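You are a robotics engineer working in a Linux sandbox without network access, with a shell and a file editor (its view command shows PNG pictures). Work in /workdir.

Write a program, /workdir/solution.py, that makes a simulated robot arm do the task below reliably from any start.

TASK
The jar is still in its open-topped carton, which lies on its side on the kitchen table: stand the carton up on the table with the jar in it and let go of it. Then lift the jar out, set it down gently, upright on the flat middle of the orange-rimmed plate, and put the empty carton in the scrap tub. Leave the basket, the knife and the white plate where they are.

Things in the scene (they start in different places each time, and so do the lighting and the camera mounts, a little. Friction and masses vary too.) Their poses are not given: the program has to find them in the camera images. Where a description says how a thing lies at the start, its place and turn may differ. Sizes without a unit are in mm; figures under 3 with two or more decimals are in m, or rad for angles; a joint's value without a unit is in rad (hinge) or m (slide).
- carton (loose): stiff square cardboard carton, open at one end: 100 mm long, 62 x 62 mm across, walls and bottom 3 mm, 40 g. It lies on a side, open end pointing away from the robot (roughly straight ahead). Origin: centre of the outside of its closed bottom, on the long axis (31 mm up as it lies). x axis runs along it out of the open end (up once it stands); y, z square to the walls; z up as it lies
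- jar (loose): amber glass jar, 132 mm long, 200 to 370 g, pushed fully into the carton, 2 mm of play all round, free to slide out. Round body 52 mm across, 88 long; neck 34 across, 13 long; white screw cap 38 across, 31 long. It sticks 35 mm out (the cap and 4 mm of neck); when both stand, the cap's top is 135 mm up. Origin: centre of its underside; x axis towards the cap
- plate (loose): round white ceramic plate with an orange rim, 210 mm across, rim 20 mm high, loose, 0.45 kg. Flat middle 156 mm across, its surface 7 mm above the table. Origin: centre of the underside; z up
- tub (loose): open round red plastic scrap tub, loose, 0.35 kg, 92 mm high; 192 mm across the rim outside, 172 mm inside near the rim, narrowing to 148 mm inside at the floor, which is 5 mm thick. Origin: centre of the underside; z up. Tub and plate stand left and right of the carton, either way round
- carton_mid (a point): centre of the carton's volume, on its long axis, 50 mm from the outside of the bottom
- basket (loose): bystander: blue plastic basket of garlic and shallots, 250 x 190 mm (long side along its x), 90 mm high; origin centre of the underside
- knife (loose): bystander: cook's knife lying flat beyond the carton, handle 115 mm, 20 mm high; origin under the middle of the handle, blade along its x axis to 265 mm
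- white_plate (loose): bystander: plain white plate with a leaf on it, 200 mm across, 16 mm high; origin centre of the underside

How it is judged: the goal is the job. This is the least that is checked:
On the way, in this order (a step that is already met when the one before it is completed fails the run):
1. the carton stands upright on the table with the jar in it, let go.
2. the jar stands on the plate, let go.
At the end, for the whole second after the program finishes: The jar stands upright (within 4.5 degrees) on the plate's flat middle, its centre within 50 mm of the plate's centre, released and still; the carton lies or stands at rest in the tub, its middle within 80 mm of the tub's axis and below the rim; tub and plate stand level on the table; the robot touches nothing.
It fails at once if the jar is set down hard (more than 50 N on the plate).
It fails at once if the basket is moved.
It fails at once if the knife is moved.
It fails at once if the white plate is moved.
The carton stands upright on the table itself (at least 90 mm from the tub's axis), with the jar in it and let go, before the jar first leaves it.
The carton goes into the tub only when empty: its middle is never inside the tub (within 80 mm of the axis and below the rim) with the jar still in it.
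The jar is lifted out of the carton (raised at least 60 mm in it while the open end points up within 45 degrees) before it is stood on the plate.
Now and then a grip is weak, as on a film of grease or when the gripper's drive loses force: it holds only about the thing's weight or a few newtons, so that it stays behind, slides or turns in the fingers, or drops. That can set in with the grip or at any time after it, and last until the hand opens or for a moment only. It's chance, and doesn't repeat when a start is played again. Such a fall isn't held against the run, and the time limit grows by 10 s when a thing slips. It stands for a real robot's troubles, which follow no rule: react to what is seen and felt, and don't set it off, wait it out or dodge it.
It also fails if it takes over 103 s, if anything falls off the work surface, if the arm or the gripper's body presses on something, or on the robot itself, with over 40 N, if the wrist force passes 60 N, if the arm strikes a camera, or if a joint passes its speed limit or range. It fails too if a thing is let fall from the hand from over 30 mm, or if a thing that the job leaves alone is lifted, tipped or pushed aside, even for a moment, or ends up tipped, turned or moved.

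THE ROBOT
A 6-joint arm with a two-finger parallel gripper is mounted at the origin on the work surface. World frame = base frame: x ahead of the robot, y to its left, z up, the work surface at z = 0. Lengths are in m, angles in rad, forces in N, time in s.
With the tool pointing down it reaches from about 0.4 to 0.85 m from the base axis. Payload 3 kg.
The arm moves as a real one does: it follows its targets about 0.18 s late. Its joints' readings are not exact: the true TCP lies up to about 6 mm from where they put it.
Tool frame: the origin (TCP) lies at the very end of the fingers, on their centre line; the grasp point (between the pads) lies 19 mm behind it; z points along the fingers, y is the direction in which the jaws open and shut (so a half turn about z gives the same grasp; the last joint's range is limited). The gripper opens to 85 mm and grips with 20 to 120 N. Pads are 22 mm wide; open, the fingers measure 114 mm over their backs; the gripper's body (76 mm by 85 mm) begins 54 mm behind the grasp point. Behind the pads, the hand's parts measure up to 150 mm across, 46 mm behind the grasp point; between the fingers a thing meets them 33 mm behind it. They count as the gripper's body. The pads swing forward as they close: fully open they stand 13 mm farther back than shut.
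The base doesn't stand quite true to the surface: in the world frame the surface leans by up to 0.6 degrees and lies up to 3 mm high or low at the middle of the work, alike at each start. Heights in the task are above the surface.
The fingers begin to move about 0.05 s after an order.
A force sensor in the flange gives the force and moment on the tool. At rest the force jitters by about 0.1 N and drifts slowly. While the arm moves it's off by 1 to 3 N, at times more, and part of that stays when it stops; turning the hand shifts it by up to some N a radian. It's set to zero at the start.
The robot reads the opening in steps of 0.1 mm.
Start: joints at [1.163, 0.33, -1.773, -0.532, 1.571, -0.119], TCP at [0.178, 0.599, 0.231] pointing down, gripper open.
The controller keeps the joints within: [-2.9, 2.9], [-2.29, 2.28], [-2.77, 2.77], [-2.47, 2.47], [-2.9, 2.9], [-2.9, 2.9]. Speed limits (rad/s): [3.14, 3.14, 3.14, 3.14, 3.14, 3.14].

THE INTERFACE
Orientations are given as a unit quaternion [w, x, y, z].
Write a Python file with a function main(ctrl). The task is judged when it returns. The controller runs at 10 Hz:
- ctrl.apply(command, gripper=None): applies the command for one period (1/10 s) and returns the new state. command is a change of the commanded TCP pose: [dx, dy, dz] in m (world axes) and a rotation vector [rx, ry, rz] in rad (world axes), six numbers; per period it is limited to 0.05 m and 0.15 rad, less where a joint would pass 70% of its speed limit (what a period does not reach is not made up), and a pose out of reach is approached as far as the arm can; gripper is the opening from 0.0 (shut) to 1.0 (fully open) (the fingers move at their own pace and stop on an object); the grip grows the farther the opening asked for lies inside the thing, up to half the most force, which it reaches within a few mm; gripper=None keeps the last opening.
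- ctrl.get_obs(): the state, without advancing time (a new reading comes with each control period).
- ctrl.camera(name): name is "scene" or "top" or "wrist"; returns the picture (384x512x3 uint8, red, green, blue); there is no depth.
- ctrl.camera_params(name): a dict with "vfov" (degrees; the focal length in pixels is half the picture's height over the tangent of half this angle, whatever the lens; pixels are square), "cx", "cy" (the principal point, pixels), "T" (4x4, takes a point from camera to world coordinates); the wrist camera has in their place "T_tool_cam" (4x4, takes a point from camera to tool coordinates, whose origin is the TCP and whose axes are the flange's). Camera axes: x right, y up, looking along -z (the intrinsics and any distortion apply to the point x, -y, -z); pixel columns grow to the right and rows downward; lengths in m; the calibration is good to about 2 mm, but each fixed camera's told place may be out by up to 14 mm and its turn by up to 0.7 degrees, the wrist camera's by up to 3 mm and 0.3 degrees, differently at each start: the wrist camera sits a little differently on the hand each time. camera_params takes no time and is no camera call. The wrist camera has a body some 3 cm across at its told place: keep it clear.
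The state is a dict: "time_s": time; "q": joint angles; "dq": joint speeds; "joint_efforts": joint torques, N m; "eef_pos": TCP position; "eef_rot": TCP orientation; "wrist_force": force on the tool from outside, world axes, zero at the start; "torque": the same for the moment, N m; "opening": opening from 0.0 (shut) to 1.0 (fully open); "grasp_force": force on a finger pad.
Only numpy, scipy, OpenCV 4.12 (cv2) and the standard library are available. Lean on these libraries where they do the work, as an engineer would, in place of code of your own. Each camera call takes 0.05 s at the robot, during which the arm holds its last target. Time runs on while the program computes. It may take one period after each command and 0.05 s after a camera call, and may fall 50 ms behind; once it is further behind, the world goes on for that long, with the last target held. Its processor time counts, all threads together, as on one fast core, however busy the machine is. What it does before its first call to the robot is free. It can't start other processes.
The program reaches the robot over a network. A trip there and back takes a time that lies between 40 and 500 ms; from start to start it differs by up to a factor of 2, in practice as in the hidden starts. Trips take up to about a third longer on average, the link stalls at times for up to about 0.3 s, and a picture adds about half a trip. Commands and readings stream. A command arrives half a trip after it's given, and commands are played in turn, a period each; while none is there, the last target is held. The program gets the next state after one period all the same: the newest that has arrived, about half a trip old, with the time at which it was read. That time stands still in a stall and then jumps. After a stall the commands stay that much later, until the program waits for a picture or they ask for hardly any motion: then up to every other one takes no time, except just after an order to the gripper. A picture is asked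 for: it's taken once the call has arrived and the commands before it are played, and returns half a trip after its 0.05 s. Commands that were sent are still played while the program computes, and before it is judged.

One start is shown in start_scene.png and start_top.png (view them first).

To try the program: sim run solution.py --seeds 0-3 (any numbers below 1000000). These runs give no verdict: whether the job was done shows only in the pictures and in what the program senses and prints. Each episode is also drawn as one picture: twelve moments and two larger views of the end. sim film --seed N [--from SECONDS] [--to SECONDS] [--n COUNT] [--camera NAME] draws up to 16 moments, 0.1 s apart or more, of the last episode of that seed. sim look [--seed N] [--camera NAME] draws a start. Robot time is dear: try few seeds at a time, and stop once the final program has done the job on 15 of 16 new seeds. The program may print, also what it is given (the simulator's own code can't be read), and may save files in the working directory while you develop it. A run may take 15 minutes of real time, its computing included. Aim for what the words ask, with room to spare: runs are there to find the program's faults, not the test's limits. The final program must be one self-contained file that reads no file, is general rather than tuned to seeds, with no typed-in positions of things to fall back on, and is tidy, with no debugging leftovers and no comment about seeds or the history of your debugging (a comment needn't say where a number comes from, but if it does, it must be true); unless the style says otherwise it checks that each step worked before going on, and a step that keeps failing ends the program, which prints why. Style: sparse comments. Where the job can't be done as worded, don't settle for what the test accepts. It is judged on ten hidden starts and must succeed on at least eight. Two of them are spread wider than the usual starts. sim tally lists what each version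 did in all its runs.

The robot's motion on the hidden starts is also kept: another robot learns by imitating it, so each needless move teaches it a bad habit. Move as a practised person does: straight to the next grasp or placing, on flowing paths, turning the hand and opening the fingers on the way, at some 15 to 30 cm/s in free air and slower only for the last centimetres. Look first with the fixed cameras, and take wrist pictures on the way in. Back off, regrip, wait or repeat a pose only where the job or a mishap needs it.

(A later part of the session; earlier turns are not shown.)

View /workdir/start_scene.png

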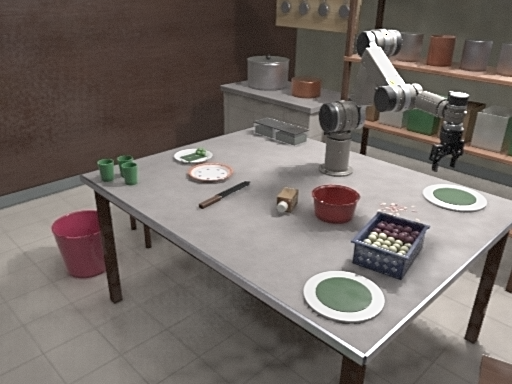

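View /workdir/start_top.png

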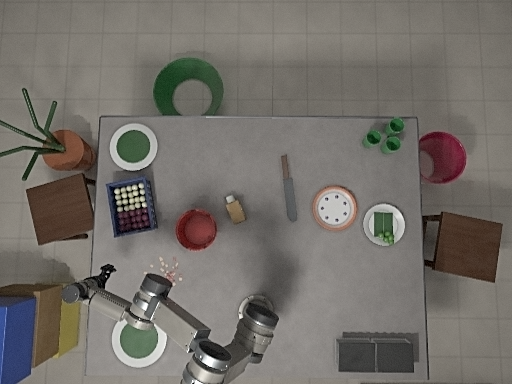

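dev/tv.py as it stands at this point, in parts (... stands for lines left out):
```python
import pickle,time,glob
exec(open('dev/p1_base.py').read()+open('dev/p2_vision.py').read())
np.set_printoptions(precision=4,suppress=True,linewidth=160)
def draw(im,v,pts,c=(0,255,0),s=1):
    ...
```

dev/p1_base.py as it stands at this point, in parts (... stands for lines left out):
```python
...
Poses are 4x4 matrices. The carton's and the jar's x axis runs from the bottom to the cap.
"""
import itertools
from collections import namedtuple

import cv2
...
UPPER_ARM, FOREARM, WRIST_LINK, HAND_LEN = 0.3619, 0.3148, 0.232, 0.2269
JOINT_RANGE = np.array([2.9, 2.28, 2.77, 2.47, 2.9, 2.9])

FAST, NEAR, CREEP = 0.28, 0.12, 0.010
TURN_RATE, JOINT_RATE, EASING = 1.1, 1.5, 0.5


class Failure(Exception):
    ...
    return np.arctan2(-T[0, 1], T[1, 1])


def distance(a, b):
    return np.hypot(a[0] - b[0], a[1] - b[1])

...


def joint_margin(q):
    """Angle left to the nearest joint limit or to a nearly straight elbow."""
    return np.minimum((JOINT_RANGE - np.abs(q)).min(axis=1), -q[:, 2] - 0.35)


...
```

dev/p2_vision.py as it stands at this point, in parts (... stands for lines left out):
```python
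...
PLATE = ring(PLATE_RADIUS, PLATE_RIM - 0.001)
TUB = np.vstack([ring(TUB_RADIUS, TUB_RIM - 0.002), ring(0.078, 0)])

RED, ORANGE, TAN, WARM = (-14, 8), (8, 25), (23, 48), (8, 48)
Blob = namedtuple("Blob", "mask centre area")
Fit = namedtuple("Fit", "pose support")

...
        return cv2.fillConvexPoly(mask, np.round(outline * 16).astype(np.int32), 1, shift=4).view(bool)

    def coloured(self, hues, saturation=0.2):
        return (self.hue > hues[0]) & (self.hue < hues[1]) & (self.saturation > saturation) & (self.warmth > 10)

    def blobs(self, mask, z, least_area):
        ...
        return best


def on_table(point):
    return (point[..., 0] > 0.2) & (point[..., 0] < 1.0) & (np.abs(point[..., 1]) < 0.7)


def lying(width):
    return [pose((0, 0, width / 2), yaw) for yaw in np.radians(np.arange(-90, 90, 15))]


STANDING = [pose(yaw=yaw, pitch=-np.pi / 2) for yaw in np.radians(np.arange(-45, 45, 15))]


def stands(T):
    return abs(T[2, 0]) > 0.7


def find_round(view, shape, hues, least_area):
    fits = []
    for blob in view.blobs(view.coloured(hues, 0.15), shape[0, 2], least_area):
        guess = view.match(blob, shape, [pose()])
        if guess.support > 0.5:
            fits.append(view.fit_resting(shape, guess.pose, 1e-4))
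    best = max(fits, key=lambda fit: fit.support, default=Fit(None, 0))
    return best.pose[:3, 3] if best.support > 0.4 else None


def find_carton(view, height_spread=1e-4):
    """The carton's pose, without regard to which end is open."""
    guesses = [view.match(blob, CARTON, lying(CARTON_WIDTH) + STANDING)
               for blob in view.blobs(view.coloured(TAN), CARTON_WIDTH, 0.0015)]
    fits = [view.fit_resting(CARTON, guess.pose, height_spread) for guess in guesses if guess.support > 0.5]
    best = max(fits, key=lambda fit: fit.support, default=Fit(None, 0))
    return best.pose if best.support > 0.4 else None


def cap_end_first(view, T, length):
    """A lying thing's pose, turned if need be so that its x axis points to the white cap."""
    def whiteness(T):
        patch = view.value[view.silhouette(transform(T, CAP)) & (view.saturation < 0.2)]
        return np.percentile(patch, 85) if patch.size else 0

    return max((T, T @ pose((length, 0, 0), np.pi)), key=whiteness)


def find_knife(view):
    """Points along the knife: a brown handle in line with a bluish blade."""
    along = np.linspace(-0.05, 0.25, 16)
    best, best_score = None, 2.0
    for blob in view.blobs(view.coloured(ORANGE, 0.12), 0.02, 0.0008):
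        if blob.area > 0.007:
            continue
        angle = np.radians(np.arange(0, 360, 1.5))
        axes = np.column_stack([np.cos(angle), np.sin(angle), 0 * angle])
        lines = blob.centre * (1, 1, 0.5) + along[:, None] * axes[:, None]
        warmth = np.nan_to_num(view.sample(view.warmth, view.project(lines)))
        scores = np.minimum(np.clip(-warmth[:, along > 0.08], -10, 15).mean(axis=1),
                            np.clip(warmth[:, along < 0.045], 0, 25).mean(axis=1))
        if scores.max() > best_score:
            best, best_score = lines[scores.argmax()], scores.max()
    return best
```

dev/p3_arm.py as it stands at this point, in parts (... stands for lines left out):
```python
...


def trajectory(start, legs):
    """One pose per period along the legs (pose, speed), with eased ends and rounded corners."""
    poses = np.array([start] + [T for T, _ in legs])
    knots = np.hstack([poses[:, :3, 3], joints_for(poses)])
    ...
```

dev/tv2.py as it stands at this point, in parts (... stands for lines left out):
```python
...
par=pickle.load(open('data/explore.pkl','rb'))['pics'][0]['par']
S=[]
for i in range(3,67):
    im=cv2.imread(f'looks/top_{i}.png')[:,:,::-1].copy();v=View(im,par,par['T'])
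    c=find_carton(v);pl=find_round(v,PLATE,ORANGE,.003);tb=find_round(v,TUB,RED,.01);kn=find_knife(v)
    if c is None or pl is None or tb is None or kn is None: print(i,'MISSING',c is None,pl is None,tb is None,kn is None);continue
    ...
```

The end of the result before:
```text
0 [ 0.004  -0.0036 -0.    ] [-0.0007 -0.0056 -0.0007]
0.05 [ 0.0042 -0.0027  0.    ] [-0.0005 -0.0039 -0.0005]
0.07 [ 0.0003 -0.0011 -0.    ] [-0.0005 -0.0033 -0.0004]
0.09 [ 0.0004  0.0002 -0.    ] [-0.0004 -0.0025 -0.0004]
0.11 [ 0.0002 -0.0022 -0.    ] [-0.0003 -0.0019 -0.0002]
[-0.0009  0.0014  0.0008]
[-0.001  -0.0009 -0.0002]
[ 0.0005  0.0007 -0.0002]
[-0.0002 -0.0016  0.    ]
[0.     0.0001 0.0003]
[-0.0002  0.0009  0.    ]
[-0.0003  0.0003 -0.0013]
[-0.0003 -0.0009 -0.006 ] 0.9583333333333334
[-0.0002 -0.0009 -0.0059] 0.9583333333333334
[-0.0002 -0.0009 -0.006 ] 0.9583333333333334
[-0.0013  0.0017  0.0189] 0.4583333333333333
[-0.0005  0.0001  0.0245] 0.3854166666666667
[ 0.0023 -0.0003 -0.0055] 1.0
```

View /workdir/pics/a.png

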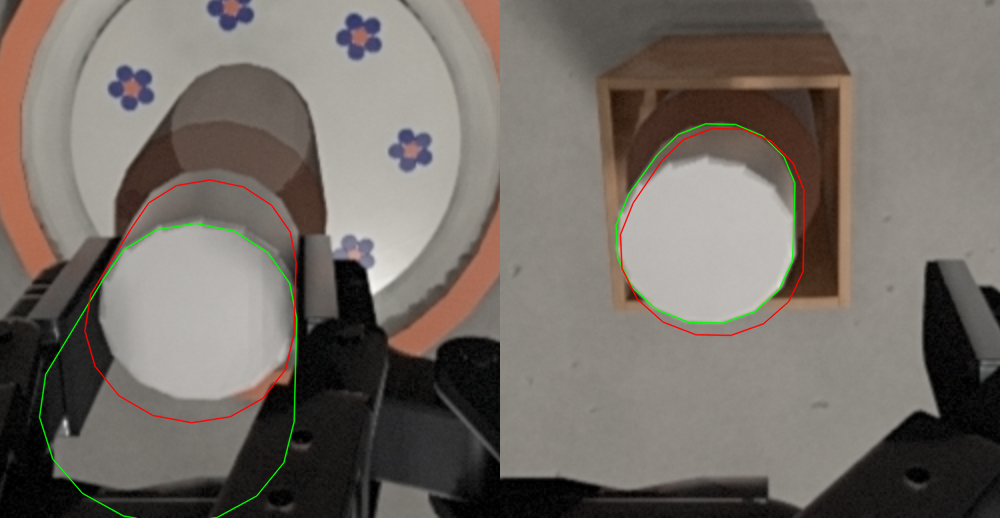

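```bash
cd /workdir; python3 - <<'E'
s=open('dev/p1_base.py').read()
s=s.replace('''FAST, NEAR, CREEP = 0.28, 0.12, 0.010
TURN_RATE, JOINT_RATE, EASING = 1.1, 1.5, 0.5
''','''FAST, LIFT, NEAR, SLOW, CREEP = 0.28, 0.20, 0.13, 0.06, 0.010
TURN_RATE, JOINT_RATE, EASING = 1.15, 1.6, 0.5
PICTURE_AGE = 0.09
FIRM_GRIP, LIGHT_GRIP = 35.0, 18.0
HOVER = 0.025
TRIES = 4
''')
s=s.replace('''    """Angle left to the nearest joint limit or to a nearly straight elbow."""
    return np.minimum((JOINT_RANGE - np.abs(q)).min(axis=1), -q[:, 2] - 0.35)''','''    """Angle left to the nearest joint limit, or to a nearly straight elbow or wrist."""
    return np.min([(JOINT_RANGE - np.abs(q)).min(axis=1), -q[:, 2] - 0.25, 1.35 - np.abs(q[:, 4] - np.pi / 2)], axis=0)''')
s=s.replace('''def distance(a, b):''','''def azimuth(point):
    return np.arctan2(point[1], point[0])


def stands(T):
    return abs(T[2, 0]) > 0.7


def distance(a, b):''')
open('dev/p1_base.py','w').write(s)

s=open('dev/p2_vision.py').read()
s=s.replace('''RED, ORANGE, TAN, WARM = (-14, 8), (8, 25), (23, 48), (8, 48)
''','''RED, ORANGE, AMBER = (-14, 6), (-5, 25), (5, 42)
TANS = (22, 48), (17, 48), (10, 48)
''')
s=s.replace("& (self.warmth > 10)","& (self.warmth > 6)")
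s=s[:s.index("def on_table")]+'''def on_table(point):
    return (point[..., 0] > 0.2) & (point[..., 0] < 1.0) & (np.abs(point[..., 1]) < 0.7)


def best_of(fits):
    return max(fits, key=lambda fit: fit.support, default=Fit(None, 0.0))


def grown(mask, pixels):
    return cv2.dilate(mask.view(np.uint8), np.ones((2 * pixels + 1,) * 2, np.uint8)).view(bool)


def lying(width, level=0.0):
    return [pose((0, 0, level + width / 2), yaw) for yaw in np.radians(np.arange(-90, 90, 15))]


def standing(level=0.0):
    return [pose((0, 0, level), yaw, -np.pi / 2) for yaw in np.radians(np.arange(-45, 45, 15))]


def find_round(view, shape, mask):
    guesses = [view.match(blob, shape, [pose()]) for blob in view.blobs(mask, shape[0, 2], 0.002)]
    best = best_of(view.fit_resting(shape, guess.pose, 1e-4) for guess in guesses if guess.support > 0.5)
    return best.pose[:3, 3] if best.support > 0.5 else None


def find_carton(view, groups, height_spread):
    """The carton's pose in one of the groups of attitudes, without regard to which end is open."""
    fits = []
    for hues in TANS:
        for blob in view.blobs(view.coloured(hues), CARTON_WIDTH, 0.0012):
            if np.percentile(view.warmth[blob.mask], 90) > 25:
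                guesses = [view.match(blob, CARTON, attitudes) for attitudes in groups]
                fits += [view.fit_resting(CARTON, guess.pose, height_spread)
                         for guess in guesses if guess.support > 0.55]
        if best_of(fits).support > 0.75:
            break
    return best_of(fits).pose if best_of(fits).support > 0.55 else None


def reversed_ends(T, length):
    return T @ pose((length, 0, 0), np.pi)


def cap_evidence(view, T, shape):
    """How much of the place where the cap belongs is white or amber instead of table."""
    body, cap = view.silhouette(transform(T, shape)), view.silhouette(transform(T, CAP))
    size = int(0.02 * view.scale(T[:3, 3]))
    around = grown(cap, size) & ~cap & ~body
    cap &= ~grown(body, 2)
    if not cap.any() or not around.any():
        return 0.0
    bright = view.value[cap] > 1.2 * np.median(view.value[around])
    return np.mean(bright | view.coloured(AMBER)[cap])


def cap_end_first(view, T, shape):
    return max((T, reversed_ends(T, shape[:, 0].max())), key=lambda T: cap_evidence(view, T, shape))


def jar_in(carton):
    return carton @ pose((CARTON_WALL, 0, 0))


def cap_fills(view, carton):
    """Whether the mouth of the standing carton shows the white cap."""
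    mouth = view.silhouette(transform(jar_in(carton), CAP)) & view.silhouette(transform(carton, CARTON))
    return mouth.any() and np.mean(view.saturation[mouth] < 0.17) > 0.45


def fit_cap(view, jar, drops=(0.0,), spread=0.003):
    """The upright jar's pose as its cap shows it, tried at several distances below `jar`."""
    fits = []
    for drop in drops:
        fits.append(view.fit(CAP, lambda d: shifted(raised(jar, -drop), d), (spread, spread, 0.01), (14, 6, 3)))
        if fits[-1].support > 0.8:
            break
    return best_of(fits)


def find_knife(view):
    """Obstacles along the knife: a brown handle in line with a bluish blade."""
    along = np.linspace(-0.05, 0.25, 16)
    angle = np.radians(np.arange(0, 360, 1.5))
    axes = np.column_stack([np.cos(angle), np.sin(angle), 0 * angle])
    best, best_score = None, 1.0
    for blob in view.blobs(view.coloured(ORANGE, 0.1), 0.02, 0.0008):
        if blob.area > 0.008:
            continue
        lines = blob.centre * (1, 1, 0.5) + along[:, None] * axes[:, None]
        warmth = np.nan_to_num(view.sample(view.warmth, view.project(lines)))
        scores = np.minimum(np.clip(-warmth[:, along > 0.08], -10, 15).mean(axis=1),
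                            np.clip(warmth[:, along < 0.045], 0, 25).mean(axis=1))
        if scores.max() > best_score:
            best, best_score = lines[scores.argmax()], scores.max()
    if best is None:
        return np.empty((0, 4))
    return np.column_stack([best[:, :2], np.where(along[:, None] < 0.06, (0.018, 0.02), (0.028, 0.006))])


'''
open('dev/p2_vision.py','w').write(s)
E
cat > dev/p3_arm.py <<'E'
# ---------------------------------------------------------------- motion

def trajectory(start, legs):
    """One pose per period along the legs (pose, speed), with eased ends and rounded corners."""
    poses = np.array([start] + [T for T, _ in legs])
    knots = np.hstack([poses[:, :3, 3], joints_for(poses)])
    change = np.diff(knots, axis=0)
    turns = Rotation.from_matrix(poses[:, :3, :3])
    durations = np.max([np.linalg.norm(change[:, :3], axis=1) / [speed for _, speed in legs],
                        (turns[1:] * turns[:-1].inv()).magnitude() / TURN_RATE,
                        np.abs(change[:, 3:]).max(axis=1) / JOINT_RATE], axis=0)
    times = np.append(0, np.cumsum(durations + 1e-6))
    delays, weights = np.linspace(0, EASING, 21), np.hanning(21) / np.hanning(21).sum()
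    ticks = np.arange(1, np.ceil((times[-1] + 0.9 * EASING) / PERIOD) + 1) * PERIOD
    samples = np.column_stack([np.interp(ticks[:, None] - delays, times, k) @ weights for k in knots.T])
    path = poses_for(samples[:, 3:])
    path[:, :3, 3] = samples[:, :3]
    return path


def route(start, goal, obstacles, hang=0.0, reach=0.08, rise=0.0):
    """Legs to the goal that keep a load hanging `hang` below the fingertips clear of the obstacles."""
    share = np.linspace(0, 1, 25)
    line = start[:3, 3] + share[:, None] * (goal[:3, 3] - start[:3, 3])
    near = np.linalg.norm(line[:, None, :2] - obstacles[:, :2], axis=2) < obstacles[:, 2] + reach
    needed = np.where(near, obstacles[:, 3] + 0.042 + hang, 0).max(axis=1)
    needed[0] = max(needed[0], start[2, 3] + rise)
    low = np.flatnonzero(needed > line[:, 2] + 0.004)
    # Keep the corners of a string pulled taut over the heights that are needed.
    corners = [(0.0, start[2, 3])]
    for s, z in [*zip(share[low], needed[low]), (1.0, goal[2, 3])]:
        while len(corners) > 1:
            (s0, z0), (s1, z1) = corners[-2:]
            if (z1 - z0) * (s - s0) > (z - z0) * (s1 - s0):
                break
            corners.pop()
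        corners.append((s, z))
    first, last = joints_for([start, goal])
    legs = []
    for s, z in corners[1:-1]:
        via = poses_for(first + s * (last - first))[0]
        via[:3, 3] = *(start[:2, 3] + s * (goal[:2, 3] - start[:2, 3])), z
        legs.append((via, FAST if s else LIFT))
    return legs + [(goal, FAST)]


class Arm:
    """Streams commands and watches what the hand holds."""

    def __init__(self, ctrl):
        self.ctrl = ctrl
        self.state = ctrl.get_obs()
        self.target = self.measured()
        self.jaws = JAW_SPAN
        self.held_width = None
        self.fresh = True

    def measured(self, age=0.0):
        return poses_for(self.state["q"] - age * self.state["dq"])[0]

    @property
    def opening(self):
        return self.state["opening"] * JAW_SPAN

    @property
    def support(self):
        return self.state["wrist_force"][2]

    def step(self, T=None):
        T = self.target if T is None else T
        turn = Rotation.from_matrix(T[:3, :3] @ self.target[:3, :3].T).as_rotvec()
        before = self.state["time_s"]
        self.state = self.ctrl.apply(np.append(T[:3, 3] - self.target[:3, 3], turn), self.jaws / JAW_SPAN)
        self.target, self.fresh = T, self.state["time_s"] > before
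        self.check_hold()

    def check_hold(self):
        if self.held_width and self.opening < self.held_width - 0.006:
            self.held_width = None
            raise Mishap("it slipped out of the fingers")

    def move(self, legs):
        if len(legs) > 1 or not np.allclose(legs[0][0], self.target, atol=0.008):
            for T in trajectory(self.target, legs):
                self.step(T)

    def look(self, name="wrist"):
        image, params = self.ctrl.camera(name), self.ctrl.camera_params(name)
        self.state = self.ctrl.get_obs()
        self.check_hold()
        if name == "wrist":
            return View(image, params, self.measured(PICTURE_AGE) @ params["T_tool_cam"])
        return View(image, params, params["T"])

    def grip(self, width):
        self.jaws = width - 0.012
        for _ in range(15):
            self.step()
            if self.state["grasp_force"] > FIRM_GRIP and abs(self.opening - width) < 0.005:
                self.held_width = self.opening
                return
        raise Mishap(f"no firm grip ({self.opening * 1000:.0f} mm, {self.state['grasp_force']:.0f} N)")

    def release(self, jaws=JAW_SPAN):
        self.jaws, self.held_width = jaws, None
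        self.step()
        self.step()

    def ease_grip(self):
        """Work towards a grip light enough to slide if the load lands early."""
        excess = self.state["grasp_force"] - LIGHT_GRIP
        if self.jaws < self.opening - 0.003:
            self.jaws = self.opening + 0.0004 if excess > LIGHT_GRIP else self.jaws
        elif self.fresh:
            self.jaws += 2e-6 * min(excess, 20)

    def set_down(self, landing, first_legs=()):
        """Lower the load to where it should land, and creep on until the wrist feels it land."""
        free = self.support
        for T in trajectory(self.target, [*first_legs, (raised(landing, 0.003), SLOW)]):
            if T[2, 3] < landing[2, 3] + 0.035:
                self.ease_grip()
            self.step(T)
            if T[2, 3] < landing[2, 3] + 0.02 and self.support > free + 9:
                break
        least = self.support
        for _ in range(40):
            height = self.measured()[2, 3]
            least = min(least, self.support)
            if self.support > min(least + 3, free + 7) or height < landing[2, 3] - 0.012:
                break
            # The arm is stiff and the link is late: never ask for much more than is reached.
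            lowered = min(self.target[2, 3], max(self.target[2, 3] - CREEP * PERIOD, height - 0.0035))
            self.ease_grip()
            self.step(raised(self.target, lowered - self.target[2, 3]))
        print("DBG touch", round((self.measured()[2, 3] - landing[2, 3]) * 1000, 1), "mm", _, round(self.support - free, 1), round(self.state["grasp_force"]))
        self.jaws, self.held_width = self.opening + 0.016, None
        self.step(raised(self.target, self.measured()[2, 3] - self.target[2, 3]))
        self.step()


E
cat > dev/p4_job.py <<'E'
# ---------------------------------------------------------------- planning

Thing = namedtuple("Thing", "name shape width grasp_point")
BOX = Thing("carton", CARTON, CARTON_WIDTH, (0.080, 0, 0.009))
GLASS = Thing("jar", JAR, JAR_WIDTH, (0.068, 0, 0.007))
StandUp = namedtuple("StandUp", "grasp path")


def upright(base, yaw):
    return pose(base, yaw, -np.pi / 2)


def drawn_back(hand, length):
    return hand @ pose((0, 0, -length))


def hovering(thing, middle, yaw, pitch, bottom):
    """The thing's pose with its middle over `middle` and its lowest point at the height `bottom`."""
    T = pose(yaw=yaw, pitch=pitch)
    points = transform(T, thing.shape)
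    return shifted(T, (*(middle[:2] - points.mean(axis=0)[:2]), bottom - points[:, 2].min()))


def feasible(hands, obstacles, room=0.015):
    q = joints_for(hands)
    smooth = np.abs(np.diff(q, axis=0)).max(initial=0) < 1
    return smooth and joint_margin(q).min() > 0.1 and clearance(hands, q, obstacles).min() > room


def plan_stand_up(thing, start, spots, obstacles, hand):
    """The cheapest way to tip a lying thing upright onto one of the spots (x, y, z, cost).

    Tipped straight away from the base, the long wrist link would come down on the table.
    So the hand starts out leaning towards the cap and also turns about the vertical as it tips.
    """
    now = joints_for(hand)[0]
    options = []
    for tilt, flip in itertools.product(np.radians((40, 32, 24)), (0, np.pi)):
        grasp = hand_pose(thing.grasp_point, 0, tilt) @ pose((0, 0, PAD_BACK), flip)
        entry = [drawn_back(start @ grasp, back) for back in (0.11, 0.05, 0.02, 0)]
        q = joints_for(entry)
        if joint_margin(q).min() < 0.1:
            continue
        cramped = max(0.005 - clearance(entry, q, obstacles).min(), 0)
        entry_cost = 0.1 * np.abs(q[0] - now).max() - 0.2 * tilt + 10 * cramped
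        for turn in np.radians(np.arange(-135, 136, 15)):
            ends = np.tile(upright((0, 0, 0), heading(start) + turn) @ grasp, (len(spots), 1, 1))
            ends[:, :3, 3] += spots[:, :3]
            for spot in spots[joint_margin(joints_for(ends)) > 0.2]:
                options.append((entry_cost + spot[3] + 0.06 * abs(turn), grasp, turn, spot[:3]))
    options.sort(key=lambda option: option[0])

    middle = transform(start, thing.shape.mean(axis=0))
    level = middle[2] - thing.width / 2
    for _, grasp, turn, spot in options:
        if not feasible([upright(spot, heading(start) + turn) @ grasp], obstacles, 0.025):
            continue
        path = [hovering(thing, middle + s * (spot - middle), heading(start) + s * turn, -s * np.pi / 2,
                         level + s * (spot[2] - level) + HOVER) for s in np.linspace(0, 1, 9)]
        outline = np.array([transform(T, np.vstack([thing.shape, CAP[-16::4]])) for T in path[1:]])
        if feasible(np.array(path[2:]) @ grasp, obstacles, 0.005) and gap(outline, 0, obstacles).min() > 0:
            return StandUp(grasp, path)
    raise Failure(f"the arm cannot stand the {thing.name} up from where it lies")


def free_spots(near, level, obstacles):
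    """Places on the table around `near`, costed by distance and by what a toppling load could hit."""
    offsets = np.array(list(itertools.product(np.linspace(-0.15, 0.15, 11), repeat=2)))
    spots = np.column_stack([near[:2] + offsets, np.zeros(len(offsets))])
    room = gap(spots, 0, obstacles)
    cost = np.hypot(*offsets.T) + 1.5 * np.maximum(0.14 - room, 0)
    keep = (room > 0.06) & on_table(spots) & (np.hypot(*spots[:, :2].T) > 0.44)
    spots = np.column_stack([spots[:, :2], np.full(len(spots), level), cost])[keep]
    return spots[np.argsort(spots[:, 3])[:30]]


def plan_top_grasp(point, yaws, obstacles, hand):
    """The upright hand at `point` with the yaw that is clear and nearest to the present one."""
    hands = np.array([hand_pose(point, yaw) for yaw in yaws])
    q = joints_for(hands)
    cost = np.abs(q[:, 5] - joints_for(hand)[0, 5]) + 200 * np.maximum(0.012 - clearance(hands, q, obstacles), 0)
    cost[joint_margin(q) < 0.05] = np.inf
    if np.isinf(cost.min()):
        raise Failure("the next grasp is out of reach")
    return hands[cost.argmin()]


def swung_to(hand, point):
    """The hand's pose at another point, turned as the base joint turns."""
    return pose(point, azimuth(point) - azimuth(hand[:3, 3])) @ shifted(hand, -hand[:3, 3])


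# ---------------------------------------------------------------- the job

class Job:
    def __init__(self, ctrl):
        self.arm = Arm(ctrl)
        self.jar = None  # its pose once it is out of the carton
        self.stood = self.binned = False
        self.level = 0.0  # the table's height as last measured
        self.top_error = None  # what to add to a place seen by the top camera

        view = self.first_view = self.arm.look("top")
        red = view.coloured(RED, 0.3)
        self.tub = find_round(view, TUB, red)
        self.plate = find_round(view, PLATE, view.coloured(ORANGE, 0.1) & ~grown(red, 2))
        self.carton = find_carton(view, [lying(CARTON_WIDTH)], 1e-4)
        self.knife = find_knife(view)
        for name in ("tub", "plate", "carton"):
            if getattr(self, name) is None:
                raise Failure(f"the top camera does not show the {name}")
        if self.carton[0, 0] < 0.35:
            ends = self.carton, reversed_ends(self.carton, CARTON_LEN)
            self.carton = max(ends, key=lambda T: T[0, 0] + cap_evidence(view, T, CARTON))

    def run(self):
        mishaps = Counter()
        while not self.binned:
            step = self.next_step()
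            try:
                step()
            except Mishap as mishap:
                print(f"{step.__name__}: {mishap}")
                mishaps[step] += 1
                if mishaps[step] == TRIES:
                    raise Failure(f"{step.__name__} failed {TRIES} times") from None
                self.take_stock()

    def next_step(self):
        if self.jar is None:
            return self.move_jar if stands(self.carton) else self.stand_carton
        if not stands(self.jar):
            return self.stand_jar
        return self.bin_carton if self.jar_placed() else self.move_jar

    def jar_placed(self):
        return self.jar is not None and stands(self.jar) and distance(self.jar[:3, 3], self.plate) < 0.035

    def obstacles(self, without=None):
        found = [*self.knife, (*self.tub[:2], TUB_RADIUS, TUB_RIM), (*self.plate[:2], PLATE_RADIUS, PLATE_RIM)]
        for thing, T, length in ((BOX, self.carton, CARTON_LEN), (GLASS, self.jar, JAR_LEN)):
            if thing is GLASS and T is None and stands(self.carton):
                T = jar_in(self.carton)
            if T is not None and thing not in (without or ()):
                top = length if stands(T) else thing.width
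                found += [(*transform(T, (x, 0, 0))[:2], 0.65 * thing.width, top) for x in (0.025, length - 0.025)]
        return np.array(found)

    def travel(self, goal, **load):
        self.arm.move(route(self.arm.target, goal, self.obstacles(load.pop("without", None)), **load))

    # ------------------------------------------------------------ seeing

    def sight_carton(self, view):
        """Measure the carton with the wrist camera; it must be about as it was thought to be."""
        old = self.carton
        fit = view.fit_resting(CARTON, old, 0.006, (14, 6, 3))
        new = fit.pose
        if fit.support < 0.75:
            new = find_carton(view, [lying(CARTON_WIDTH), standing()], 0.006)
            new = fit.pose if new is None and fit.support > 0.55 else new
        if new is None or stands(new) != stands(old):
            raise Mishap("the carton is not where it was expected")
        if new[:3, 0] @ old[:3, 0] < 0:
            new = reversed_ends(new, CARTON_LEN)
        if self.top_error is None:
            self.top_error = (transform(new, CARTON) - transform(old, CARTON)).mean(axis=0) * (1, 1, 0)
            self.tub, self.plate = self.tub + self.top_error, self.plate + self.top_error
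            self.knife[:, :2] += self.top_error[:2]
        self.carton, self.level = new, transform(new, CARTON)[:, 2].min()
        print("DBG carton", new[:3, 3].round(4), round(heading(new), 2), round(self.level, 4), round(fit.support, 2), self.top_error.round(3))

    def sight_round(self, view, shape, place):
        fit = view.fit_resting(shape, pose((*place[:2], self.level)), 0.005, (24, 8, 4, 3))
        print("DBG round", (fit.pose[:3, 3] - place).round(4), round(fit.support, 2))
        if fit.support < 0.3:
            raise Failure("the plate or the tub is not where it was seen")
        return fit.pose[:3, 3]

    def find_jar(self, view, shift):
        """The pose of the jar outside the carton, or None. `shift` corrects the camera's error."""
        margin = 2 + int(0.002 * view.scale(self.plate))
        rim = view.silhouette(PLATE + self.plate - shift) & ~view.silhouette(ring(0.088, PLATE_RIM) + self.plate - shift)
        known = rim | view.silhouette(TUB + self.tub - shift) | view.silhouette(transform(self.carton, CARTON) - shift)
        mask = view.coloured(AMBER, 0.09) & ~grown(known, margin)
        fits = []
        for blob in view.blobs(mask, JAR_WIDTH, 0.0004):
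            centre = blob.centre + shift
            before = self.first_view.sample(self.first_view.warmth, self.first_view.project(centre - self.top_error))
            if before > 8 and distance(centre, self.first_carton) > 0.09:
                continue
            level = self.floor_at(centre)
            fits += [view.match(blob, JAR, attitudes) for attitudes in (lying(JAR_WIDTH, level), standing(level)[:1])]
        best = best_of(fits)
        print("DBG jar", [round(f.support, 2) for f in fits])
        if best.support < 0.5:
            return None
        jar = view.fit_resting(JAR, best.pose, 1e-4).pose
        return shifted(jar if stands(jar) else cap_end_first(view, jar, JAR), shift)

    def floor_at(self, point):
        return self.level + (PLATE_FLOOR if distance(point, self.plate) < PLATE_RADIUS else 0)

    def tub_holds_carton(self, view, shift):
        inside = view.silhouette(ring(0.08, TUB_RIM) + self.tub - shift)
        return bool(view.blobs(view.coloured((10, 48)) & inside, CARTON_WIDTH, 0.002))

    def read_scene(self, view, shift):
        """Update what is known of carton and jar; True if that is enough to go on."""
        placed = self.jar_placed()
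        if placed and self.tub_holds_carton(view, shift):
            self.binned = True
            return True
        carton = find_carton(view, [lying(CARTON_WIDTH, self.level), standing(self.level)], 0.002)
        if carton is not None:
            carton = carton if stands(carton) else cap_end_first(view, carton, CARTON)
            self.carton = shifted(carton, shift)
        if placed:
            return carton is not None
        if carton is not None and stands(carton) and cap_fills(view, carton):
            self.jar = None
            return True
        self.jar = self.find_jar(view, shift)
        if self.jar is not None and not self.stood:
            raise Failure("the jar fell out before the carton stood")
        if self.jar is not None:
            return True
        return carton is not None and not stands(carton) and cap_evidence(view, carton, CARTON) > 0.25

    def take_stock(self):
        """After a mishap: open the hand, rise and find the things again."""
        arm = self.arm
        if self.top_error is None:
            self.top_error = np.zeros(3)
        arm.release()
        site = arm.target[:3, 3] * (1, 1, 0)
        site *= np.clip(np.hypot(*site[:2]), 0.45, 0.72) / np.hypot(*site[:2])
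        above = plan_top_grasp(site + (0, 0, 0.24), heading(arm.target @ np.diag([1, -1, -1, 1])) + np.radians([0, 30, -30]),
                               self.obstacles(), arm.target)
        arm.move([(raised(drawn_back(arm.target, 0.015), 0.035), NEAR), (above, FAST)])
        if self.read_scene(arm.look(), np.zeros(3)) or self.read_scene(arm.look("top"), self.top_error):
            return
        aside = transform(pose(yaw=-0.8 * np.sign(site[1])), above[:3, 3])
        arm.move([(swung_to(above, aside), FAST)])
        if not (self.read_scene(arm.look("top"), self.top_error) or self.read_scene(arm.look(), np.zeros(3))):
            raise Failure("the carton or the jar cannot be found")

    # ------------------------------------------------------------ steps

    def plan_tipping(self, thing, start):
        obstacles = self.obstacles([thing])
        middle = transform(start, thing.shape.mean(axis=0))
        spots = free_spots(middle, self.level, obstacles)
        if thing is GLASS and distance(middle, self.plate) < PLATE_RADIUS + 0.04:
            spots = np.vstack([(*self.plate[:2], self.floor_at(self.plate), -0.1), spots])
        return plan_stand_up(thing, start, spots, obstacles, self.arm.target)

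    def pick_and_tip(self, thing, start):
        """Grasp the lying thing and bring it upright, just above its spot."""
        arm, plan = self.arm, self.plan_tipping(thing, start)
        hand = start @ plan.grasp
        if clearance(hand, joints_for(hand), self.obstacles([thing]))[0] < 0.004:
            arm.jaws = thing.width + 0.014
        arm.move([(drawn_back(hand, 0.06), LIFT), (hand, NEAR)])
        arm.grip(thing.width)
        arm.move([(T @ plan.grasp, LIFT if i else NEAR) for i, T in enumerate(plan.path)])
        return plan

    def come_above(self, stood):
        """Swing the open hand from the side of a thing just stood up to above it."""
        self.arm.jaws = JAW_SPAN
        hand = self.arm.target
        above = hand_pose(stood[:3, 3] + (0, 0, 0.145), heading(hand @ np.diag([1, -1, -1, 1])))
        self.arm.move([(raised(drawn_back(hand, 0.012), 0.025), LIFT), (above, FAST)])

    def stand_carton(self):
        arm = self.arm
        self.travel(drawn_back(self.carton @ self.plan_tipping(BOX, self.carton).grasp, 0.11))
        self.sight_carton(arm.look())
        grasp, path = self.pick_and_tip(BOX, self.carton)

        view = arm.look()
        pivot = arm.measured(PICTURE_AGE) @ np.linalg.inv(grasp) @ pose(BOX.grasp_point)
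        fits = []
        for sag in (0, 0.3, 0.6):
            fits.append(view.fit(CARTON, lambda d: pivot @ pose(d[:3], 0, sag + d[3]) @ pose(np.negative(BOX.grasp_point)),
                                 (0.006, 0.002, 0.006, 0.2), (16, 8, 4, 3)))
            if fits[0].support > 0.42:
                break
        fit = best_of(fits) if best_of(fits).support > 0.25 else Fit(pivot @ pose(np.negative(BOX.grasp_point)), 0)
        grasp = np.linalg.inv(fit.pose) @ arm.measured(PICTURE_AGE)
        lean = np.arccos(min(fit.pose[2, 0], 1))
        print("DBG held", [round(f.support, 2) for f in fits], round(np.degrees(lean), 1), grasp[:3, 3].round(4))

        spot, yaw = path[-1][:3, 3] * (1, 1, 0) + (0, 0, self.level), heading(path[-1])
        self.carton = upright(spot, yaw)
        if lean > 0.2 or not feasible([self.carton @ grasp], self.obstacles([BOX, GLASS]), 0.005):
            legs = [(hovering(BOX, spot, yaw, pitch, self.level + 0.012) @ grasp, NEAR)
                    for pitch in np.linspace(lean - np.pi / 2, 0, 5)]
            arm.set_down(hovering(BOX, spot, yaw, 0, self.level) @ grasp, legs)
            raise Mishap("the carton turned in the fingers and was laid down again")
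        arm.set_down(self.carton @ grasp)
        self.come_above(self.carton)

    def stand_jar(self):
        arm = self.arm
        self.travel(drawn_back(self.jar @ self.plan_tipping(GLASS, self.jar).grasp, 0.11))
        seen = self.find_jar(arm.look(), np.zeros(3))
        if seen is None or stands(seen):
            raise Mishap("the jar is not where it was expected")
        self.jar = seen if seen[:3, 0] @ self.jar[:3, 0] > 0 else reversed_ends(seen, JAR_BODY)
        grasp, path = self.pick_and_tip(GLASS, self.jar)
        self.jar = raised(path[-1], -HOVER)
        arm.set_down(self.jar @ grasp)
        self.come_above(self.jar)
        if distance(self.jar[:3, 3], self.plate) < PLATE_FLAT:
            self.check_jar()

    def check_jar(self):
        fit = fit_cap(self.arm.look(), self.jar, spread=0.005)
        print("DBG check", round(fit.support, 2), (fit.pose - self.jar)[:3, 3].round(4))
        if fit.support < 0.45 or distance(fit.pose[:3, 3], self.jar[:3, 3]) > 0.01:
            self.jar = None
            raise Mishap("the jar does not stand where it was put")

    def move_jar(self):
        arm, inside = self.arm, self.jar is None
        jar = jar_in(self.carton) if inside else self.jar
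        yaws = heading(arm.target @ np.diag([1, -1, -1, 1])) + np.radians(np.arange(0, 360, 45))
        others = self.obstacles([BOX, GLASS] if inside else [GLASS])
        above = plan_top_grasp(jar[:3, 3] + (0, 0, 0.143), yaws, others, arm.target)
        if distance(above[:3, 3], arm.target[:3, 3]) > 0.01 or arm.target[2, 3] > above[2, 3] + 0.02:
            self.travel(raised(above, 0.03))
        view = arm.look()
        if inside:
            self.sight_carton(view)
            if not cap_fills(view, self.carton):
                raise Mishap("the jar is not in the carton")
            jar, self.stood = jar_in(self.carton), True
        else:
            jar = self.find_jar(view, np.zeros(3))
            if jar is None or not stands(jar):
                raise Mishap("the jar is not where it was expected")
        cap = fit_cap(view, jar)
        print("DBG cap", round(cap.support, 2), (cap.pose - jar)[:3, 3].round(4))

        hang = JAR_LEN - 0.027
        hand = shifted(above, jar[:3, 3] + (0, 0, hang) - above[:3, 3])
        arm.jaws = CAP_WIDTH + 0.024
        arm.move([(hand, NEAR)])
        arm.grip(CAP_WIDTH - 0.001)
        over_plate = swung_to(hand, (*self.plate[:2], self.level + PLATE_FLOOR + hang + 0.035))
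        self.travel(over_plate, hang=hang, reach=0.045, rise=0.03, without=[GLASS])

        view = arm.look()
        self.plate = self.sight_round(view, PLATE, self.plate)
        expected = arm.measured(PICTURE_AGE) @ np.linalg.inv(hand) @ cap.pose
        now = fit_cap(view, expected, (0, 0.009, 0.018))
        slide = expected[2, 3] - now.pose[2, 3] if min(cap.support, now.support) > 0.5 else 0.0
        print("DBG slide", round(now.support, 2), (now.pose - expected)[:3, 3].round(4))
        base = self.plate + (0, 0, PLATE_FLOOR)
        arm.set_down(shifted(over_plate, base + (0, 0, hang + max(slide, 0)) - over_plate[:3, 3]))
        self.jar = upright(base, 0)
        self.check_jar()

    def bin_carton(self):
        arm = self.arm
        arm.jaws = JAW_SPAN

        def grasp(lift):
            points = transform(self.carton, CARTON)
            turns = np.arange(0, 360, 90 if stands(self.carton) else 180)
            point = (*points.mean(axis=0)[:2], points[:, 2].max() - 0.032)
            hand = plan_top_grasp(point, heading(self.carton) + np.radians(turns), self.obstacles([BOX]), arm.target)
            return raised(hand, lift)

        self.travel(grasp(0.075), reach=0.05)
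        self.sight_carton(arm.look())
        hand = grasp(0)
        hang = hand[2, 3] - self.level
        arm.move([(raised(hand, 0.05), LIFT), (hand, NEAR)])
        arm.grip(CARTON_WIDTH)
        over_tub = swung_to(hand, (*self.tub[:2], self.level + TUB_RIM + hang + 0.04))
        self.travel(over_tub, hang=hang, reach=0.07, rise=0.03, without=[BOX])

        self.tub = self.sight_round(arm.look(), TUB, self.tub)
        landing = shifted(over_tub, self.tub + (0, 0, TUB_FLOOR + hang) - over_tub[:3, 3])
        arm.set_down(landing, [(raised(landing, 0.09), LIFT), (raised(landing, HOVER), LIFT)])
        arm.move([(raised(arm.target, 0.12), LIFT)])
        if not self.tub_holds_carton(arm.look(), np.zeros(3)):
            raise Mishap("the carton is not in the tub")
        self.binned = True


def main(ctrl):
    try:
        Job(ctrl).run()
        print("done: the jar is on the plate and the carton is in the tub")
    except Failure as failure:
        print(f"stopped: {failure}")
E
sed -i 's/^from collections import namedtuple/from collections import Counter, namedtuple/' dev/p1_base.py
python3 - <<'E'
s=open('/workdir/dev/p4_job.py').read()
s=s.replace("""        if self.carton[0, 0] < 0.35:
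            ends = self.carton, reversed_ends(self.carton, CARTON_LEN)
            self.carton = max(ends, key=lambda T: T[0, 0] + cap_evidence(view, T, CARTON))
""","""        ends = self.carton, reversed_ends(self.carton, CARTON_LEN)
        self.carton = max(ends, key=lambda T: T[0, 0] + cap_evidence(view, T, CARTON))
        self.first_carton = transform(self.carton, CARTON).mean(axis=0)
""").replace("thing not in (without or ()):","not any(thing is other for other in without):").replace("without=None):","without=()):").replace("""    def travel(self, goal, **load):
        self.arm.move(route(self.arm.target, goal, self.obstacles(load.pop("without", None)), **load))""","""    def travel(self, goal, without=(), **load):
        self.arm.move(route(self.arm.target, goal, self.obstacles(without), **load))""")
open('/workdir/dev/p4_job.py','w').write(s)
E
cat dev/p1_base.py dev/p2_vision.py dev/p3_arm.py dev/p4_job.py > dev/work.py
cat > dev/offline.py <<'E'
import time,pickle,glob
exec(open('dev/work.py').read())
np.set_printoptions(precision=3,suppress=True,linewidth=160)
d=pickle.load(open('data/start_4167253.pkl','rb'))
class C:
    def __init__(s,im):s.im=im
    def get_obs(s):return d['obs']
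    def camera(s,n):return s.im
    def camera_params(s,n):return d['top_p']
for i in range(3,67):
    t=time.process_time()
    j=Job(C(cv2.imread(f'looks/top_{i}.png')[:,:,::-1].copy()));t1=time.process_time()
    p=j.plan_tipping(BOX,j.carton);t2=time.process_time()
    H=np.array([j.carton]+p.path)@p.grasp;q=joints_for(H)
    print(i,len(j.knife),j.first_carton[:2],'yaw',round(np.degrees(heading(j.carton))),round(np.degrees(heading(p.path[-1]))),'tilt',round(np.degrees(np.arccos(-p.grasp[2,2]))),'move',(p.path[-1][:2,3]-j.first_carton[:2]),'jm %.2f cl %.3f %.3f t %.3f %.3f'%(joint_margin(q).min(),clearance(H,q,j.obstacles([BOX]))[0],clearance(H,q,j.obstacles([BOX]))[2:].min(),t1-t,t2-t1),q[-1])
E
OMP_NUM_THREADS=1 python3 dev/offline.py
```

```text
3 16 [ 0.585 -0.122] yaw 1 31 tilt 40 move [ 0.   -0.03] jm 0.39 cl 0.027 0.066 t 0.054 0.008 [-0.646  1.043 -2.19  -2.081  2.361 -1.011]
4 16 [0.581 0.068] yaw -6 -51 tilt 40 move [0. 0.] jm 0.40 cl 0.030 0.067 t 0.047 0.007 [ 0.253  1.063 -2.124 -2.071  0.797  0.961]
5 16 [ 0.593 -0.098] yaw -21 -81 tilt 32 move [-0.   -0.03] jm 0.37 cl 0.031 0.071 t 0.046 0.006 [-0.034  1.032 -2.015 -1.771  0.587  1.221]
6 16 [0.477 0.074] yaw 7 -68 tilt 40 move [0. 0.] jm 0.26 cl 0.030 0.070 t 0.044 0.007 [ 0.35   0.731 -2.427 -1.623  0.699  1.524]
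7 16 [ 0.564 -0.064] yaw -28 -58 tilt 40 move [0.03 0.06] jm 0.42 cl 0.026 0.066 t 0.046 0.007 [ 0.126  1.065 -2.093 -2.046  0.799  0.956]
8 16 [ 0.578 -0.043] yaw 20 50 tilt 40 move [0.   0.03] jm 0.47 cl 0.030 0.070 t 0.046 0.011 [-0.445  0.956 -2.292 -1.972  2.405 -1.182]
9 16 [0.509 0.008] yaw 15 60 tilt 40 move [0. 0.] jm 0.25 cl 0.030 0.070 t 0.042 0.007 [-0.479  0.76  -2.511 -1.756  2.442 -1.498]
10 16 [0.51  0.027] yaw -6 -51 tilt 40 move [0.   0.06] jm 0.29 cl 0.024 0.060 t 0.044 0.007 [ 0.333  1.039 -2.337 -2.184  0.764  1.067]
11 16 [ 0.462 -0.18 ] yaw -8 52 tilt 40 move [-0.03  0.03] jm 0.15 cl 0.030 0.069 t 0.045 0.007 [-0.884  0.421 -2.554 -1.158  2.417 -1.895]
12 16 [0.522 0.103] yaw -22 -52 tilt 40 move [-0. -0.] jm 0.41 cl 0.030 0.070 t 0.043 0.007 [ 0.358  0.997 -2.296 -2.065  0.751  1.117]
13 16 [0.561 0.066] yaw -2 -62 tilt 40 move [ 0.   -0.03] jm 0.50 cl 0.030 0.070 t 0.040 0.007 [ 0.222  0.953 -2.203 -1.885  0.738  1.176]
14 16 [0.622 0.11 ] yaw 37 82 tilt 24 move [ 0.   -0.03] jm 0.21 cl 0.011 0.037 t 0.042 0.009 [-0.318  0.703 -1.931 -0.679  2.687 -1.993]
15 16 [ 0.478 -0.07 ] yaw -52 -82 tilt 40 move [0.   0.03] jm 0.28 cl 0.030 0.070 t 0.045 0.010 [ 0.115  0.718 -2.432 -1.601  0.698  1.541]
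16 16 [ 0.572 -0.15 ] yaw 8 38 tilt 40 move [0.   0.09] jm 0.27 cl 0.024 0.064 t 0.042 0.011 [-0.516  1.061 -2.285 -2.195  2.36  -1.009]
17 16 [ 0.666 -0.048] yaw -18 -78 tilt 24 move [0.   0.03] jm 0.20 cl 0.031 0.071 t 0.065 0.008 [ 0.161  1.029 -1.773 -1.335  0.421  1.457]
18 16 [0.493 0.078] yaw -15 -60 tilt 40 move [0. 0.] jm 0.31 cl 0.030 0.070 t 0.061 0.008 [ 0.341  0.903 -2.401 -1.949  0.718  1.288]
19 16 [0.496 0.073] yaw -18 -63 tilt 40 move [ 0. -0.] jm 0.32 cl 0.030 0.070 t 0.045 0.007 [ 0.332  0.849 -2.39  -1.829  0.709  1.36 ]
20 16 [0.527 0.046] yaw 15 60 tilt 40 move [-0.  0.] jm 0.31 cl 0.030 0.070 t 0.043 0.007 [-0.386  0.862 -2.459 -1.912  2.432 -1.359]
21 16 [0.575 0.001] yaw -15 -60 tilt 40 move [0.   0.06] jm 0.52 cl 0.030 0.070 t 0.045 0.007 [ 0.259  0.951 -2.152 -1.827  0.737  1.181]
22 16 [ 0.537 -0.023] yaw -14 -44 tilt 40 move [0.03 0.12] jm 0.25 cl 0.024 0.052 t 0.045 0.007 [ 0.296  1.116 -2.146 -2.218  0.838  0.855]
23 16 [0.648 0.015] yaw -1 59 tilt 32 move [0.   0.03] jm 0.35 cl 0.031 0.071 t 0.045 0.006 [-0.336  1.037 -2.016 -1.785  2.553 -1.211]
24 16 [ 0.509 -0.084] yaw 11 56 tilt 40 move [0.   0.09] jm 0.25 cl 0.026 0.068 t 0.043 0.011 [-0.481  0.859 -2.525 -1.953  2.435 -1.387]
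25 16 [ 0.546 -0.024] yaw 13 58 tilt 40 move [-0.    0.03] jm 0.37 cl 0.030 0.070 t 0.053 0.009 [-0.447  0.83  -2.399 -1.799  2.435 -1.386]
26 16 [ 0.484 -0.131] yaw 1 46 tilt 40 move [0.   0.06] jm 0.18 cl 0.030 0.061 t 0.053 0.012 [-0.662  0.865 -2.591 -2.005  2.437 -1.415]
27 16 [ 0.601 -0.111] yaw -10 50 tilt 32 move [ 0. -0.] jm 0.32 cl 0.021 0.056 t 0.067 0.009 [-0.62   0.898 -2.159 -1.606  2.579 -1.429]
28 16 [0.523 0.102] yaw -11 -56 tilt 40 move [ 0. -0.] jm 0.41 cl 0.030 0.070 t 0.066 0.012 [ 0.361  0.93  -2.298 -1.921  0.729  1.223]
29 16 [ 0.531 -0.117] yaw -12 48 tilt 40 move [-0.03  0.  ] jm 0.28 cl 0.030 0.070 t 0.064 0.012 [-0.72   0.702 -2.481 -1.618  2.443 -1.563]
30 16 [0.546 0.084] yaw 21 51 tilt 40 move [ 0.03 -0.03] jm 0.34 cl 0.007 0.024 t 0.053 0.008 [-0.319  1.035 -2.278 -2.134  2.373 -1.049]
31 16 [0.564 0.121] yaw 31 61 tilt 40 move [ 0.   -0.03] jm 0.45 cl 0.030 0.063 t 0.048 0.007 [-0.27   0.935 -2.314 -1.947  2.412 -1.218]
32 16 [0.478 0.058] yaw -27 -42 tilt 40 move [0.   0.12] jm 0.30 cl 0.024 0.064 t 0.051 0.008 [ 0.526  1.023 -2.362 -2.168  0.755  1.102]
33 16 [0.603 0.053] yaw -17 -62 tilt 40 move [ 0. -0.] jm 0.52 cl 0.030 0.070 t 0.051 0.008 [ 0.234  0.956 -2.063 -1.741  0.736  1.184]
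34 16 [0.496 0.012] yaw 7 52 tilt 40 move [0. 0.] jm 0.20 cl 0.030 0.070 t 0.057 0.011 [-0.479  0.979 -2.567 -2.195  2.423 -1.282]
35 16 [ 0.532 -0.086] yaw 22 52 tilt 40 move [0.   0.03] jm 0.34 cl 0.030 0.070 t 0.068 0.020 [-0.575  0.795 -2.432 -1.756  2.439 -1.44 ]
36 16 [0.524 0.075] yaw 24 69 tilt 40 move [0.   0.03] jm 0.33 cl 0.030 0.070 t 0.068 0.012 [-0.271  0.802 -2.432 -1.771  2.439 -1.429]
37 16 [ 0.59  -0.025] yaw -15 -60 tilt 40 move [0.   0.03] jm 0.47 cl 0.030 0.070 t 0.058 0.010 [ 0.148  1.039 -2.109 -1.996  0.781  1.011]
38 16 [ 0.602 -0.058] yaw 25 40 tilt 40 move [-0.    0.03] jm 0.31 cl 0.030 0.064 t 0.053 0.013 [-0.432  1.079 -2.188 -2.163  2.338 -0.943]
39 16 [ 0.591 -0.106] yaw -33 -78 tilt 40 move [0. 0.] jm 0.51 cl 0.030 0.070 t 0.044 0.007 [-0.028  0.942 -2.08  -1.726  0.731  1.209]
40 16 [ 0.522 -0.067] yaw -33 -63 tilt 40 move [0.   0.06] jm 0.33 cl 0.030 0.070 t 0.043 0.007 [ 0.151  1.023 -2.326 -2.143  0.759  1.087]
41 16 [ 0.658 -0.052] yaw 19 64 tilt 32 move [-0.    0.06] jm 0.32 cl 0.031 0.070 t 0.046 0.010 [-0.393  0.909 -1.984 -1.418  2.58  -1.457]
42 16 [ 0.662 -0.034] yaw -3 -78 tilt 24 move [0.   0.09] jm 0.20 cl 0.021 0.058 t 0.047 0.008 [ 0.273  0.901 -1.733 -0.91   0.424  1.738]
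43 16 [ 0.536 -0.143] yaw 0 30 tilt 40 move [-0.03 -0.06] jm 0.36 cl 0.026 0.067 t 0.051 0.007 [-0.836  0.927 -2.404 -1.999  2.419 -1.256]
44 16 [ 0.496 -0.007] yaw 5 65 tilt 40 move [0.   0.06] jm 0.21 cl 0.030 0.070 t 0.045 0.007 [-0.401  0.763 -2.547 -1.79   2.442 -1.504]
45 16 [ 0.585 -0.084] yaw 15 45 tilt 40 move [0.   0.06] jm 0.41 cl 0.030 0.070 t 0.046 0.011 [-0.451  1.011 -2.258 -2.065  2.382 -1.084]
46 16 [0.462 0.13 ] yaw 41 86 tilt 40 move [-0.  0.] jm 0.21 cl 0.030 0.070 t 0.043 0.010 [-0.25   0.48  -2.502 -1.206  2.425 -1.84 ]
47 16 [ 0.495 -0.043] yaw 1 46 tilt 40 move [0. 0.] jm 0.20 cl 0.030 0.070 t 0.048 0.007 [-0.592  0.956 -2.567 -2.154  2.426 -1.306]
48 16 [0.6   0.087] yaw 33 48 tilt 40 move [ 0.   -0.06] jm 0.38 cl 0.014 0.025 t 0.047 0.011 [-0.348  1.044 -2.202 -2.093  2.361 -1.012]
49 16 [ 0.58  -0.008] yaw 13 43 tilt 40 move [0. 0.] jm 0.28 cl 0.030 0.070 t 0.048 0.008 [-0.421  1.067 -2.266 -2.195  2.355 -0.991]
50 16 [ 0.605 -0.035] yaw 15 45 tilt 40 move [0.   0.09] jm 0.26 cl 0.013 0.055 t 0.049 0.007 [-0.284  1.109 -2.163 -2.215  2.311 -0.874]
51 16 [ 0.555 -0.111] yaw -20 -65 tilt 40 move [-0.03  0.06] jm 0.27 cl 0.029 0.070 t 0.046 0.007 [ 0.061  1.054 -2.305 -2.195  0.775  1.028]
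52 16 [0.549 0.01 ] yaw -25 -55 tilt 40 move [0.   0.06] jm 0.44 cl 0.027 0.068 t 0.046 0.008 [ 0.282  1.006 -2.23  -2.031  0.759  1.086]
53 16 [0.573 0.042] yaw 42 57 tilt 40 move [0. 0.] jm 0.46 cl 0.030 0.070 t 0.055 0.020 [-0.355  0.928 -2.304 -1.921  2.414 -1.228]
54 16 [ 0.538 -0.043] yaw 11 56 tilt 40 move [-0.    0.09] jm 0.34 cl 0.025 0.068 t 0.057 0.008 [-0.37   0.953 -2.42  -2.063  2.414 -1.227]
55 16 [ 0.549 -0.027] yaw -3 -63 tilt 40 move [0.   0.06] jm 0.45 cl 0.030 0.070 t 0.048 0.007 [ 0.223  0.943 -2.243 -1.9    0.734  1.195]
56 16 [ 0.518 -0.037] yaw 34 64 tilt 40 move [0.   0.09] jm 0.29 cl 0.030 0.070 t 0.046 0.012 [-0.381  0.785 -2.478 -1.777  2.44  -1.461]
57 16 [0.595 0.076] yaw 2 -58 tilt 32 move [0. 0.] jm 0.39 cl 0.031 0.056 t 0.046 0.006 [ 0.303  1.097 -2.024 -1.945  0.612  1.1  ]
58 16 [0.579 0.076] yaw 3 -57 tilt 40 move [0. 0.] jm 0.53 cl 0.030 0.070 t 0.047 0.007 [ 0.279  0.986 -2.135 -1.893  0.751  1.116]
59 16 [0.472 0.107] yaw 23 83 tilt 40 move [0. 0.] jm 0.22 cl 0.030 0.058 t 0.046 0.008 [-0.296  0.482 -2.484 -1.188  2.425 -1.842]
60 16 [0.504 0.077] yaw 25 55 tilt 40 move [ 0.   -0.06] jm 0.23 cl 0.013 0.053 t 0.054 0.007 [-0.465  0.892 -2.542 -2.025  2.432 -1.36 ]
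61 16 [ 0.597 -0.022] yaw -11 -71 tilt 32 move [-0.03  0.06] jm 0.34 cl 0.027 0.067 t 0.047 0.006 [ 0.263  0.893 -2.146 -1.58   0.562  1.439]
62 16 [ 0.502 -0.068] yaw -1 59 tilt 40 move [-0.03 -0.03] jm 0.22 cl 0.030 0.061 t 0.044 0.007 [-0.724  0.469 -2.481 -1.159  2.423 -1.86 ]
63 16 [0.603 0.051] yaw 5 65 tilt 32 move [0.   0.03] jm 0.33 cl 0.031 0.071 t 0.050 0.006 [-0.305  0.96  -2.17  -1.762  2.57  -1.33 ]
64 16 [ 0.651 -0.124] yaw -14 -89 tilt 24 move [0.03 0.06] jm 0.20 cl 0.031 0.071 t 0.050 0.009 [ 0.089  0.924 -1.643 -0.822  0.426  1.761]
65 16 [0.534 0.064] yaw 1 -44 tilt 40 move [0.   0.06] jm 0.27 cl 0.024 0.064 t 0.050 0.008 [ 0.372  1.081 -2.236 -2.205  0.799  0.954]
66 16 [0.673 0.068] yaw 27 87 tilt 24 move [0. 0.] jm 0.24 cl 0.031 0.071 t 0.049 0.006 [-0.305  0.778 -1.624 -0.33   2.659 -2.124]
```

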